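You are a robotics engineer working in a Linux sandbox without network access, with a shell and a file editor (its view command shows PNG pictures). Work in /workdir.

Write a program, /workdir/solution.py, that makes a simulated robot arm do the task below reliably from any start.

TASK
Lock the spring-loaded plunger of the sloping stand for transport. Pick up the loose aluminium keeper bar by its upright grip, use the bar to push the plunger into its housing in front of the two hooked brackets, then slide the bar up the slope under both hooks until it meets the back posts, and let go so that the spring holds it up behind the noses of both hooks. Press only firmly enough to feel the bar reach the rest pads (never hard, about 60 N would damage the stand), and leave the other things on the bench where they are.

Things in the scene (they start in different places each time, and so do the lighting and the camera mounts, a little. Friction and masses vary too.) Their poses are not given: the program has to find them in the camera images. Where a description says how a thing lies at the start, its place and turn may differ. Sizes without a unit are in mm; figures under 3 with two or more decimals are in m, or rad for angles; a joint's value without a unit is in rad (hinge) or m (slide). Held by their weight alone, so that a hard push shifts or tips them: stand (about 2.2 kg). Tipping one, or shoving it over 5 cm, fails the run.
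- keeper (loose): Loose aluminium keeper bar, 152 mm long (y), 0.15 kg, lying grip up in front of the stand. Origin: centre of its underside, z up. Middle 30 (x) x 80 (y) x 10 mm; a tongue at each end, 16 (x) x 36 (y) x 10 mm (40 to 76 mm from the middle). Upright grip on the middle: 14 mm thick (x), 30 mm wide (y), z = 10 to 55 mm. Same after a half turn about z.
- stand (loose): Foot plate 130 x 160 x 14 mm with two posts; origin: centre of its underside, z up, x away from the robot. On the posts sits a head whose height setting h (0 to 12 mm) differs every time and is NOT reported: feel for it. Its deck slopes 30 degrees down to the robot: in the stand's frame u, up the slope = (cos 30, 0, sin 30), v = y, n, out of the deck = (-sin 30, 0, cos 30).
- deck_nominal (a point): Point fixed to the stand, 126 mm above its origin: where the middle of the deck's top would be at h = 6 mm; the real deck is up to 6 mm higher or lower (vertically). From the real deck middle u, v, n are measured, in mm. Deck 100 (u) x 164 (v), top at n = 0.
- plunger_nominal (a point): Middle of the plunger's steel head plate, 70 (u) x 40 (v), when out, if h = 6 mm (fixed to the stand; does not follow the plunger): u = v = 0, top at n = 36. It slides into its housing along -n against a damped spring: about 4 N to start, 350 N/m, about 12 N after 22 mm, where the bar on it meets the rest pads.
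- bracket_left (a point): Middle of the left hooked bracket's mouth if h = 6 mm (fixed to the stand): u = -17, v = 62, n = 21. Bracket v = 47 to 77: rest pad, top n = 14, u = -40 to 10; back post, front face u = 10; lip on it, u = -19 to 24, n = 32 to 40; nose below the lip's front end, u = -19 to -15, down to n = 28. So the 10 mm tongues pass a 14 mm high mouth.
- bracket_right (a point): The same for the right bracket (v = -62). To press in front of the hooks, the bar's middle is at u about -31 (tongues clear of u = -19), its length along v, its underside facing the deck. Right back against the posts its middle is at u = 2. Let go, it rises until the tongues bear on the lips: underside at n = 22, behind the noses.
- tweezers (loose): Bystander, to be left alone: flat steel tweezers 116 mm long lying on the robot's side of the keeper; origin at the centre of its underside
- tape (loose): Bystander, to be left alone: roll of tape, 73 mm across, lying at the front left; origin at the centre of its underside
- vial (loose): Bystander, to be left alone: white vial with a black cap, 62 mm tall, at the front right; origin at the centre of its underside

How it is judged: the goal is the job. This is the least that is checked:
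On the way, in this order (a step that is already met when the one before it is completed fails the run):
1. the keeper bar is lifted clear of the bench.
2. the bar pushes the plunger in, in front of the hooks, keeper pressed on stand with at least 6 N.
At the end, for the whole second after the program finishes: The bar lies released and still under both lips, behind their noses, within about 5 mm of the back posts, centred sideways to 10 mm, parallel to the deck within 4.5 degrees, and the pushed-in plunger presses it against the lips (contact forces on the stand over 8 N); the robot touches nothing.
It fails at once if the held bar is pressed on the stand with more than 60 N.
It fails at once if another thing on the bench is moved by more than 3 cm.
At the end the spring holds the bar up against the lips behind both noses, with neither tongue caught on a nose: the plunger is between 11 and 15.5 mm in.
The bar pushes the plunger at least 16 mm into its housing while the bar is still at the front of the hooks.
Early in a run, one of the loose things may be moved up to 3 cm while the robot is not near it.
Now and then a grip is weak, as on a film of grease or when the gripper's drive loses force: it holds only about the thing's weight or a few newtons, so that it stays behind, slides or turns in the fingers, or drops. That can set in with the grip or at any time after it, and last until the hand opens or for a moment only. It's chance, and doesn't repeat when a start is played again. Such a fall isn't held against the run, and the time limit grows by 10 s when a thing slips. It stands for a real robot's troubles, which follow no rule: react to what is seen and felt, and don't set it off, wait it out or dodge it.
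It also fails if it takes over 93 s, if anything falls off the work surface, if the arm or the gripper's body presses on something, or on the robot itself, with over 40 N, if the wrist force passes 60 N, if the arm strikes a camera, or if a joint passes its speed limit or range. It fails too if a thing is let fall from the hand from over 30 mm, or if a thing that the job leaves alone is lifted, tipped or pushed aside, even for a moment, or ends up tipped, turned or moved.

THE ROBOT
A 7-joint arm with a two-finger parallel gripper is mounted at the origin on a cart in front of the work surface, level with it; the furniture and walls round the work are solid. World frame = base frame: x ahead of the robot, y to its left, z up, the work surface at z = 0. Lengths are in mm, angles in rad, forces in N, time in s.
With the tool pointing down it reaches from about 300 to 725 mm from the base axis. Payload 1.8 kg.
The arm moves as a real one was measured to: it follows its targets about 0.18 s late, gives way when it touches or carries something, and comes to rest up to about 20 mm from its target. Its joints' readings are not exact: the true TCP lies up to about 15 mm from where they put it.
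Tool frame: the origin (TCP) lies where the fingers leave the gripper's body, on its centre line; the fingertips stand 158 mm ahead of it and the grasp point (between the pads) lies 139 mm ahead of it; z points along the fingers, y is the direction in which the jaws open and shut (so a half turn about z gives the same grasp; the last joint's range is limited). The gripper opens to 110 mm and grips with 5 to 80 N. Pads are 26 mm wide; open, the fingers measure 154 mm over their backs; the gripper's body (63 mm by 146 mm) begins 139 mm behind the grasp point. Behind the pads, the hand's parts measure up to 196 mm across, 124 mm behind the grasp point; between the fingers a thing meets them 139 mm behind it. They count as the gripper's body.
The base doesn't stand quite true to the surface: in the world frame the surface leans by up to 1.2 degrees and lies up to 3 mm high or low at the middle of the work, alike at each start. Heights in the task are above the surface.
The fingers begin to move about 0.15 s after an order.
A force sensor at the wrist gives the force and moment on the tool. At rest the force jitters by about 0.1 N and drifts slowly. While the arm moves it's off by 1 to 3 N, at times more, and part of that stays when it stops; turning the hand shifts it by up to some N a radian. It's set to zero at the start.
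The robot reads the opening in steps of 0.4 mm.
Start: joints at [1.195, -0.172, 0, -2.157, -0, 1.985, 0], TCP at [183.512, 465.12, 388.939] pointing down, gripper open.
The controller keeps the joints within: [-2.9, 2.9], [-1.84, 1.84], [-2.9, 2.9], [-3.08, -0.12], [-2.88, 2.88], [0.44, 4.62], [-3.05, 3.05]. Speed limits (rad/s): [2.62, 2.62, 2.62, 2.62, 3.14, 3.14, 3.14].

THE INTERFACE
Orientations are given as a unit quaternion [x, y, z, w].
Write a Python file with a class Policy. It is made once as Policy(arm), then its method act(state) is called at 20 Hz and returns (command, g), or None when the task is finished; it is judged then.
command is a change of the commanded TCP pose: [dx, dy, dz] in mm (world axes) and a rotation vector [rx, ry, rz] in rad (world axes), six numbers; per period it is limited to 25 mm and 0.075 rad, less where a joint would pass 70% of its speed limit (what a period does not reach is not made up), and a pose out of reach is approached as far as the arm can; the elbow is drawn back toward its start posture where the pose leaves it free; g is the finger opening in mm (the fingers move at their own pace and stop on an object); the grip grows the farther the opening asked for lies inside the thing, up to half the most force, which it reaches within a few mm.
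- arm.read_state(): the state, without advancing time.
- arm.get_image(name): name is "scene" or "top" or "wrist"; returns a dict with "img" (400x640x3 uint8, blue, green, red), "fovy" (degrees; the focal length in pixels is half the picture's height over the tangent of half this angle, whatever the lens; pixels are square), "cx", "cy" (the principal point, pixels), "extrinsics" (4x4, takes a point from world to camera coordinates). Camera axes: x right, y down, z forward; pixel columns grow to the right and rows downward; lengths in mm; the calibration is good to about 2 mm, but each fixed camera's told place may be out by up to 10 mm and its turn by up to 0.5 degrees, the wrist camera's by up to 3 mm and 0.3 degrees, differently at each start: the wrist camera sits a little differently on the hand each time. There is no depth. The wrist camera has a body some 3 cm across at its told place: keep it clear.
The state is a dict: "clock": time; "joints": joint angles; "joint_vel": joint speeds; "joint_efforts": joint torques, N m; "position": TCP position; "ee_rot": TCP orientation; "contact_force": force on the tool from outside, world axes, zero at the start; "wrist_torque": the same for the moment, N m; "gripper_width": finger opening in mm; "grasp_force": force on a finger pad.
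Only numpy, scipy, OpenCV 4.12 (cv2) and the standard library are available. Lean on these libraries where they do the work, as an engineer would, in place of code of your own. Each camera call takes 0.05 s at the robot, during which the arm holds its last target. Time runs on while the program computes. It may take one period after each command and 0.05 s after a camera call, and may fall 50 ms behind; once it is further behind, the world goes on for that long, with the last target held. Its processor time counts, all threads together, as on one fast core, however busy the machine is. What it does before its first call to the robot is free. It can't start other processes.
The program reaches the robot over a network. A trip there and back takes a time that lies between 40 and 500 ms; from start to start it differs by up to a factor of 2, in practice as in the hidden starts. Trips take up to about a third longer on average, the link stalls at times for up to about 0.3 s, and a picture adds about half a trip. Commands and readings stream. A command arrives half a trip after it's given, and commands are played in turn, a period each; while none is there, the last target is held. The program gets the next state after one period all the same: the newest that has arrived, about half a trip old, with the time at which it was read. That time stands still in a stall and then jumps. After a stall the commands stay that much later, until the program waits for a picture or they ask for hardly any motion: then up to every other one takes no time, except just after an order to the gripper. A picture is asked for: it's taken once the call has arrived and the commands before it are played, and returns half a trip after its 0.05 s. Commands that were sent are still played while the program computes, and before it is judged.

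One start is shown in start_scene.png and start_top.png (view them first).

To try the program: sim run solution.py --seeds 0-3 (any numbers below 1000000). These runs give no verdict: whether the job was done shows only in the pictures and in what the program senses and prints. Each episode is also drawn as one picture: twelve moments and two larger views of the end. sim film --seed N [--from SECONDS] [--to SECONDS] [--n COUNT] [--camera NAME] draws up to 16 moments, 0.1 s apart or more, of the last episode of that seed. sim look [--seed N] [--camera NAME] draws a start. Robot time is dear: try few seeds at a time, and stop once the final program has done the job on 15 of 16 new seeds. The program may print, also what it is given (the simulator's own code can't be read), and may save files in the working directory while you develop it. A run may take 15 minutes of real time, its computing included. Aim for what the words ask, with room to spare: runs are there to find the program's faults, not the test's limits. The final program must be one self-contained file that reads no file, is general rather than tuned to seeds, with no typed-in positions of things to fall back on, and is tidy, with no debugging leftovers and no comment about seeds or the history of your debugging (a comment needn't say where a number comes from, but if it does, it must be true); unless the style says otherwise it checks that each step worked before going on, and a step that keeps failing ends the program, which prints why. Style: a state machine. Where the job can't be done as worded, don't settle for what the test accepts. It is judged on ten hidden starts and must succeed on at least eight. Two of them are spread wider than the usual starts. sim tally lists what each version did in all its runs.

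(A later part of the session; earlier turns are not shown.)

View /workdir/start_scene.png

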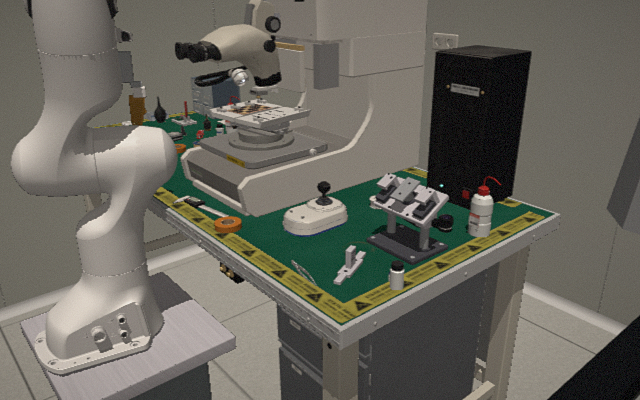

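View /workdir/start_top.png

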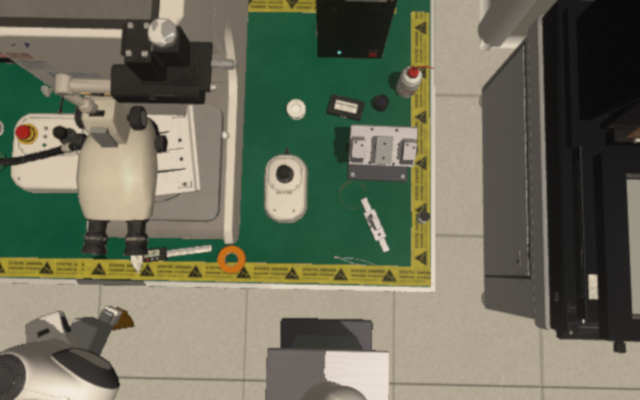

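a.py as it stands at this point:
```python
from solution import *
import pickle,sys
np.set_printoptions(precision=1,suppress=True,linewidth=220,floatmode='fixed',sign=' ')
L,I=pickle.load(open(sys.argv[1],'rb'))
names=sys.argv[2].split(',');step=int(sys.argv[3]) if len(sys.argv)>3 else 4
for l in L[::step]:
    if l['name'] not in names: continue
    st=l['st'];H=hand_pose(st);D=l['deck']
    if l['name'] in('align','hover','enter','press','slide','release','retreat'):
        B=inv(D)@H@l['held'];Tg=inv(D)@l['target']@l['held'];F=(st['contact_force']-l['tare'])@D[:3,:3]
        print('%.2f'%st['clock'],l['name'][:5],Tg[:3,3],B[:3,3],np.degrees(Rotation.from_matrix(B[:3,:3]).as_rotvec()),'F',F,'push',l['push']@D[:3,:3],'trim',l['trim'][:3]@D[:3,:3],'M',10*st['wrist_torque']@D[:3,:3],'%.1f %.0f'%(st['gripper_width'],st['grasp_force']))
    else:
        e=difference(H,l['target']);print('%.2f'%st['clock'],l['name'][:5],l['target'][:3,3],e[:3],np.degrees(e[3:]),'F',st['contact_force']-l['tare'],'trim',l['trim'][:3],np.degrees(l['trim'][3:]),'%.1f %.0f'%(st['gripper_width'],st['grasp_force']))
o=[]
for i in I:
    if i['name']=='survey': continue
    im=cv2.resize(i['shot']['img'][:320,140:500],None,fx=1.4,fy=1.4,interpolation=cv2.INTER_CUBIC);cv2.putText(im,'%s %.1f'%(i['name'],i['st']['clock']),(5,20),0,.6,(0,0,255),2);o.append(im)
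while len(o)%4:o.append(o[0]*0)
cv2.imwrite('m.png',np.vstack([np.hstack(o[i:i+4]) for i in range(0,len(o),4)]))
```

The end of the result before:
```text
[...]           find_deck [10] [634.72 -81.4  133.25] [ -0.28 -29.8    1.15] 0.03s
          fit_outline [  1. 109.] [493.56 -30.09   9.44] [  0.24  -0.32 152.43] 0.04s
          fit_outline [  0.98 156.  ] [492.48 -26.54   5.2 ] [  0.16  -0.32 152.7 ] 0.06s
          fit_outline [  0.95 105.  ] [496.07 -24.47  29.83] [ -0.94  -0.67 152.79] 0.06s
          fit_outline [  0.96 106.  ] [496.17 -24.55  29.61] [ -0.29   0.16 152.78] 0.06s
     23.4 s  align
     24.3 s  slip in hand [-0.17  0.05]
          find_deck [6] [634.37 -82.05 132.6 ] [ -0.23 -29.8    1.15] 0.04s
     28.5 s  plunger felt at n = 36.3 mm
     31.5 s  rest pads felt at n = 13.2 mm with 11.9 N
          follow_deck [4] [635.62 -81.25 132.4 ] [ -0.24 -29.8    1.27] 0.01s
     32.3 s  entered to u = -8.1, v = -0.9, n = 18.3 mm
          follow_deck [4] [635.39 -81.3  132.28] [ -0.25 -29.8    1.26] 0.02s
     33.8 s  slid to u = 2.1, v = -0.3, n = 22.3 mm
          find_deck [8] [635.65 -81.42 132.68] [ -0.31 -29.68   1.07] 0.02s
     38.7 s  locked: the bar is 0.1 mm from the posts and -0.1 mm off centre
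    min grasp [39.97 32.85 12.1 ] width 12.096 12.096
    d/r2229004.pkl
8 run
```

```bash
cd /workdir; python3 a.py d/r2225395.pkl enter,slide,release 2 | cut -c1-150 | head -24;  python3 a.py d/r2221254.pkl grasp,lift,put_down,let_go 3 | awk '$1>18 && $1<25' | cut -c1-170
```

View /workdir/m.png

```text
30.12 enter [-16.0  -0.0  12.8] [-30.2   1.5  13.9] [ 0.1  0.1 -0.0] F [-0.8  1.0 12.7] push [  9.0  -0.0 -15.7] trim [ 5.1 -1.7  5.1] M [ 5.9 16.3 -0
30.21 enter [-16.0  -0.0  16.3] [-30.1   1.4  13.9] [ 0.2  0.0 -0.0] F [-0.9  1.1 12.4] push [ 0.8 -0.0 -4.9] trim [ 5.1 -1.7  5.1] M [ 6.6 16.4 -0.5]
30.32 enter [-16.0  -0.0  18.0] [-30.1   1.4  13.8] [ 0.2  0.0 -0.0] F [-0.8  0.9 12.4] push [ 0.0 -0.0 -1.5] trim [ 5.1 -1.7  5.1] M [ 5.9 16.4 -0.4]
30.43 enter [-16.0  -0.0  18.0] [-30.0   1.4  13.8] [ 0.2  0.0 -0.0] F [-0.9  1.0 12.5] push [ 0.0 -0.0 -1.5] trim [ 5.1 -1.7  5.1] M [ 6.1 16.3 -0.5]
30.52 slide [-9.1 -0.0 18.0] [-27.5   0.3  14.4] [ 0.1 -0.1  0.1] F [-5.6  0.7 11.0] push [ 3.0  0.0 -1.5] trim [ 5.1 -1.7  5.1] M [ 4.6 25.7 -0.6] 12
31.12 slide [-8.3  0.0 18.0] [-9.5 -3.8 18.5] [-0.4 -0.8  0.2] F [ 1.6  0.4 -1.2] push [ 3.0  0.0 -1.5] trim [ 5.1 -1.7  5.1] M [ 4.1  9.6 -0.8] 12.1 
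31.22 slide [-7.5 -0.0 18.0] [-9.5 -3.8 18.5] [-0.4 -0.8  0.2] F [ 1.6  0.3 -1.3] push [ 3.0  0.0 -1.5] trim [ 5.1 -1.7  5.1] M [ 4.3  9.6 -1.0] 12.1 
31.30 slide [-6.7 -0.0 22.0] [-9.5 -3.8 18.5] [-0.4 -0.8  0.2] F [ 1.7  0.4 -1.4] push [ 3.0  0.0 -1.5] trim [ 5.1 -1.7  5.1] M [ 4.0  9.6 -1.1] 12.1 
31.41 slide [-5.9  0.0 22.0] [-9.3 -3.8 18.6] [-0.4 -0.8  0.2] F [-1.5  0.4 -0.4] push [ 3.0  0.0 -1.5] trim [ 5.1 -1.7  5.1] M [ 3.6 18.7 -1.4] 12.1 
31.52 slide [-5.1 -0.0 22.0] [-7.4 -3.5 18.5] [-0.4 -0.5  0.2] F [-2.5 -0.2  0.7] push [ 3.0  0.0 -1.5] trim [ 5.1 -1.7  5.1] M [ 1.6 24.6 -0.7] 12.1 
31.62 slide [-4.3  0.0 22.0] [-3.5 -4.5 19.9] [-0.5 -0.7  0.2] F [-1.3  0.3  7.5] push [ 3.0  0.0 -1.5] trim [ 5.1 -1.7  5.1] M [ 3.8 19.6 -0.8] 12.1 
31.73 relea [ 1.7 -0.0 23.6] [ 1.7 -6.1 22.7] [-0.6 -1.0  0.3] F [ 1.2 -0.9 -4.8] push [ 0.0  0.0  0.0] trim [ 5.1 -1.7  5.1] M [ 0.1 12.4 -1.0] 12.1 
32.31 relea [ 1.7 -0.0 23.6] [ 1.7 -6.0 22.7] [-0.6 -0.8  0.3] F [-1.9 -1.5  0.7] push [ 0.0  0.0  0.0] trim [ 5.1 -1.7  5.1] M [-1.9 22.5 -0.9] 12.1 
32.42 relea [ 1.7 -0.0 23.6] [ 1.7 -6.0 22.6] [-0.6 -0.8  0.3] F [-1.9 -1.5  0.7] push [ 0.0  0.0  0.0] trim [ 5.1 -1.7  5.1] M [-1.9 22.4 -1.0] 12.1 
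32.52 relea [ 1.7 -0.0 23.6] [ 1.7 -6.0 22.6] [-0.6 -0.8  0.3] F [-2.0 -1.5  0.6] push [ 0.0  0.0  0.0] trim [ 5.1 -1.7  5.1] M [-2.0 22.4 -0.9] 12.1 
32.62 relea [ 1.7 -0.0 23.6] [ 1.7 -5.9 22.7] [-0.6 -0.5  0.3] F [-0.9 -2.1 -1.6] push [ 0.0  0.0  0.0] trim [ 5.1 -1.7  5.1] M [-5.1 20.6 -0.8] 12.1 
32.72 relea [ 1.7 -0.0 23.6] [ 1.5 -5.9 22.7] [-0.6 -0.4  0.2] F [ 1.1 -2.0 -3.0] push [ 0.0  0.0  0.0] trim [ 5.1 -1.7  5.1] M [-3.2 11.9 -0.8] 12.1 
32.82 relea [ 1.7 -0.0 23.6] [ 1.5 -5.9 22.7] [-0.6 -0.4  0.2] F [ 1.1 -2.1 -3.3] push [ 0.0  0.0  0.0] trim [ 5.1 -1.7  5.1] M [-3.9 12.3 -1.0] 12.1 
32.92 relea [ 1.7 -0.0 23.6] [ 1.5 -5.9 22.7] [-0.6 -0.4  0.2] F [ 1.1 -2.2 -3.3] push [ 0.0  0.0  0.0] trim [ 5.1 -1.7  5.1] M [-3.9 12.3 -1.0] 12.1 
33.01 relea [ 1.7 -0.0 23.6] [ 1.5 -5.9 22.7] [-0.6 -0.4  0.2] F [ 1.1 -2.2 -3.4] push [ 0.0  0.0  0.0] trim [ 5.1 -1.7  5.1] M [-4.0 12.5 -0.9] 12.1 
33.12 relea [ 1.7 -0.0 23.6] [ 1.5 -5.9 22.7] [-0.6 -0.4  0.2] F [ 1.3 -2.2 -3.5] push [ 0.0  0.0  0.0] trim [ 5.1 -1.7  5.1] M [-3.6 11.6 -0.5] 12.1 
33.23 relea [ 1.7 -0.0 23.6] [ 1.5 -5.9 22.7] [-0.6 -0.4  0.2] F [ 1.5 -2.1 -3.6] push [ 0.0  0.0  0.0] trim [ 5.1 -1.7  5.1] M [-3.8 10.8 -0.5] 12.1 
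33.31 relea [ 1.7 -0.0 23.6] [ 1.5 -5.9 22.7] [-0.6 -0.4  0.2] F [ 1.5 -2.1 -3.7] push [ 0.0  0.0  0.0] trim [ 5.1 -1.7  5.1] M [-3.8 11.2 -0.7] 12.1 
33.42 relea [ 1.7 -0.0 23.6] [ 1.9 -5.9 22.9] [-0.6 -0.4  0.2] F [ 0.8 -0.4  1.1] push [ 0.0  0.0  0.0] trim [ 5.1 -1.7  5.1] M [ 2.0 11.2 -0.9] 26.5 
18.16 grasp [513.5 -70.4  18.2] [-2.6  0.4  1.2] [ 0.1  0.2  0.1] F [-0.0 -0.0  0.2] trim [ 1.8 -1.0  4.0] [-0.4 -0.6 -0.4] 40.1 0
18.30 grasp [513.5 -70.4  18.2] [-2.3  0.4  1.2] [ 0.1  0.1  0.1] F [-0.2  0.1  0.1] trim [ 1.8 -1.0  4.0] [-0.4 -0.6 -0.4] 40.1 0
18.46 grasp [513.5 -70.4  18.2] [-2.0  0.3  1.1] [ 0.1  0.1  0.1] F [-0.1  0.2 -0.1] trim [ 1.8 -1.0  4.0] [-0.4 -0.6 -0.4] 40.1 0
18.61 grasp [513.5 -70.4  18.2] [-1.7  0.2  1.0] [ 0.1  0.1  0.1] F [-0.0  0.1  0.1] trim [ 1.8 -1.0  4.0] [-0.4 -0.6 -0.4] 39.3 0
18.76 grasp [513.5 -70.4  18.2] [-1.6  0.1  0.9] [ 0.1  0.1  0.1] F [-0.5  0.0  1.1] trim [ 1.8 -1.0  4.0] [-0.4 -0.6 -0.4] 12.1 40
18.89 grasp [513.5 -70.4  18.2] [-1.6  0.1  0.9] [ 0.1  0.1  0.1] F [-0.4 -0.0  0.4] trim [ 1.8 -1.0  4.0] [-0.4 -0.6 -0.4] 12.1 40
19.03 grasp [513.5 -70.4  18.2] [-1.6  0.1  0.9] [ 0.1  0.1  0.1] F [-0.2 -0.2  0.2] trim [ 1.8 -1.0  4.0] [-0.4 -0.6 -0.4] 14.0 3
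19.21 lift [513.5 -70.4  18.7] [-1.6  0.1  0.3] [ 0.1  0.1  0.1] F [-0.3 -0.2  0.1] trim [ 1.8 -1.0  4.0] [-0.4 -0.6 -0.4] 14.0 3
19.36 lift [513.5 -70.4  24.8] [-1.6  0.1 -5.8] [ 0.1  0.1  0.1] F [-0.3 -0.2  0.1] trim [ 1.8 -1.0  4.0] [-0.4 -0.6 -0.4] 14.0 3
19.51 lift [513.5 -70.4  33.6] [ -1.6   0.2 -14.5] [ 0.1  0.1  0.1] F [-0.3 -0.1 -0.0] trim [ 1.8 -1.0  4.0] [-0.4 -0.6 -0.4] 14.0 3
19.65 lift [513.5 -70.4  39.7] [ -1.5   0.2 -20.6] [ 0.1  0.1  0.1] F [-0.6 -0.2 -0.4] trim [ 1.8 -1.0  4.0] [-0.4 -0.6 -0.4] 14.0 3
19.80 lift [513.5 -70.4  40.2] [  1.3   0.2 -18.3] [ 0.1 -0.2  0.1] F [-0.2 -0.3 -0.6] trim [ 1.8 -1.0  4.0] [-0.4 -0.6 -0.4] 14.0 3
19.95 lift [513.5 -70.4  40.2] [ 3.4  0.4 -9.7] [ 0.1 -0.3  0.2] F [-0.1  1.0 -0.7] trim [ 1.6 -1.0  4.3] [-0.4 -0.6 -0.4] 14.0 3
20.67 put_d [513.5 -70.4  39.2] [ 5.1 -0.2  6.9] [ 0.1 -0.7  0.1] F [ 0.5 -0.0  0.1] trim [ 1.1 -1.0  3.8] [-0.4 -0.5 -0.4] 13.6 3
20.79 put_d [513.5 -70.4  35.1] [ 5.1 -0.2 11.1] [ 0.1 -0.7  0.1] F [ 0.5 -0.0  0.2] trim [ 0.6 -1.0  3.2] [-0.4 -0.4 -0.4] 13.6 3
20.97 put_d [513.5 -70.4  29.2] [ 5.1 -0.2 17.0] [ 0.1 -0.7  0.1] F [ 0.5  0.0  0.1] trim [ 0.0 -1.0  2.6] [-0.4 -0.4 -0.4] 13.6 3
21.10 put_d [513.5 -70.4  23.3] [ 4.4 -0.1 22.3] [ 0.1 -0.6  0.1] F [ 0.8 -0.1  0.5] trim [ 0.0 -1.0  2.6] [-0.4 -0.4 -0.4] 13.6 3
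21.25 put_d [513.5 -70.4  19.1] [  2.6   0.3  22.8] [ 0.1 -0.5  0.1] F [ 1.0  0.3  0.4] trim [ 0.0 -1.0  2.6] [-0.4 -0.4 -0.4] 13.6 3
21.40 put_d [513.5 -70.4  18.2] [  1.5   0.4  17.0] [ 0.1 -0.4  0.1] F [ 0.0 -0.5  0.9] trim [-0.0 -1.0  2.4] [-0.4 -0.4 -0.4] 13.6 3
21.51 put_d [513.5 -70.4  18.2] [  0.9   0.3  11.4] [ 0.1 -0.3  0.1] F [ 0.4 -0.5 -0.3] trim [-0.1 -1.0  2.0] [-0.4 -0.3 -0.5] 14.0 3
21.51 put_d [513.5 -70.4  18.2] [  0.9   0.3  11.4] [ 0.1 -0.3  0.1] F [ 0.4 -0.5 -0.3] trim [-0.1 -1.0  2.0] [-0.4 -0.3 -0.5] 14.0 3
21.85 put_d [513.5 -70.4  18.2] [ 0.5 -0.3  0.8] [ 0.1 -0.2  0.0] F [ 0.6 -0.1  0.1] trim [-0.1 -1.0  2.0] [-0.4 -0.3 -0.5] 14.0 3
22.01 put_d [513.5 -70.4  18.2] [ 0.5 -0.3  0.6] [ 0.1 -0.2  0.1] F [ 0.5 -0.1  0.3] trim [-0.2 -1.0  1.9] [-0.5 -0.3 -0.5] 14.0 3
22.17 let_g [513.5 -70.4  18.2] [ 0.5 -0.3  0.6] [ 0.1 -0.2  0.1] F [ 0.6 -0.1  0.2] trim [-0.2 -1.0  1.8] [-0.5 -0.3 -0.5] 14.0 3
22.31 let_g [513.5 -70.4  18.2] [ 0.5 -0.3  0.6] [ 0.1 -0.2  0.1] F [ 0.5 -0.1  0.2] trim [-0.3 -0.9  1.8] [-0.5 -0.3 -0.5] 14.0 3
22.46 let_g [513.5 -70.4  18.2] [ 0.5 -0.3  0.6] [ 0.1 -0.2  0.1] F [ 0.5 -0.2  0.3] trim [-0.3 -0.9  1.7] [-0.5 -0.2 -0.5] 14.0 3
22.61 let_g [513.5 -70.4  18.2] [ 0.5 -0.1  0.6] [ 0.1 -0.2  0.1] F [ 0.3 -0.3  0.2] trim [-0.4 -0.9  1.7] [-0.5 -0.2 -0.5] 14.0 3
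22.75 let_g [513.5 -70.4  18.5] [ 0.6  0.2  0.2] [ 0.1 -0.2  0.1] F [ 0.3  0.2  0.0] trim [-0.5 -0.9  1.6] [-0.5 -0.2 -0.5] 15.5 0
22.90 let_g [513.5 -70.4  23.2] [ 0.5  0.7 -4.7] [ 0.2 -0.1  0.1] F [ 0.3  0.2  0.2] trim [-0.5 -1.0  1.6] [-0.5 -0.2 -0.5] 38.6 0
23.06 let_g [513.5 -70.4  31.9] [  0.4   1.1 -13.7] [ 0.2 -0.1  0.1] F [ 0.3  0.2 -0.1] trim [-0.5 -1.0  1.5] [-0.6 -0.2 -0.5] 40.1 0
23.07 let_g [513.5 -70.4  43.2] [  0.4   1.1 -25.0] [ 0.2 -0.1  0.1] F [ 0.4  0.3 -0.1] trim [-0.5 -1.0  1.5] [-0.6 -0.2 -0.5] 40.1 0
23.35 let_g [513.5 -70.4  55.2] [  0.3   1.1 -37.1] [ 0.2 -0.1  0.1] F [ 0.2  0.0 -0.1] trim [-0.5 -1.0  1.5] [-0.6 -0.2 -0.5] 40.1 0
23.51 let_g [513.5 -70.4  66.5] [  0.4   1.1 -47.5] [ 0.2 -0.0  0.0] F [ 0.1  0.2 -0.4] trim [-0.5 -1.0  1.5] [-0.6 -0.2 -0.5] 40.1 0
23.66 let_g [513.5 -70.4  75.2] [  0.7   0.8 -49.9] [ 0.1  0.1  0.0] F [ 0.4 -0.5 -1.2] trim [-0.5 -1.0  1.5] [-0.6 -0.2 -0.5] 40.1 0
23.71 let_g [513.5 -70.4  79.8] [  1.0   0.8 -51.0] [ 0.1  0.1  0.0] F [ 0.5 -0.1 -0.6] trim [-0.5 -1.0  1.5] [-0.6 -0.2 -0.5] 40.1 0
23.97 grasp [513.5 -70.3  80.2] [  2.2   0.8 -27.6] [ 0.2 -0.0  0.0] F [-0.0  0.0  0.1] trim [-0.5 -1.0  1.5] [-0.6 -0.2 -0.5] 40.1 0
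24.12 grasp [513.6 -70.1  80.2] [  2.0   0.7 -14.5] [ 0.2 -0.1  0.0] F [-0.0  0.1  0.1] trim [-0.8 -1.1  2.3] [-0.6 -0.2 -0.5] 40.1 0
24.26 grasp [513.7 -70.0  80.2] [ 1.9  0.7 -5.7] [ 0.2 -0.2  0.0] F [ 0.4  0.3  0.2] trim [-1.0 -1.2  3.0] [-0.6 -0.2 -0.5] 40.1 0
24.40 grasp [513.7 -70.0  80.2] [ 1.6  0.7 -0.6] [ 0.2 -0.2  0.0] F [ 0.0  0.1  0.5] trim [-1.2 -1.3  3.2] [-0.6 -0.1 -0.5] 40.1 0
24.57 grasp [513.7 -70.0  80.2] [ 1.6  0.7  0.5] [ 0.2 -0.2  0.0] F [ 0.4 -0.2  0.1] trim [-1.4 -1.4  3.2] [-0.6 -0.1 -0.5] 40.1 0
24.71 grasp [513.7 -70.0  80.2] [ 1.5  1.2  0.5] [ 0.2 -0.2  0.1] F [-0.0 -0.2 -0.2] trim [-1.5 -1.6  3.1] [-0.7 -0.1 -0.5] 40.1 0
```

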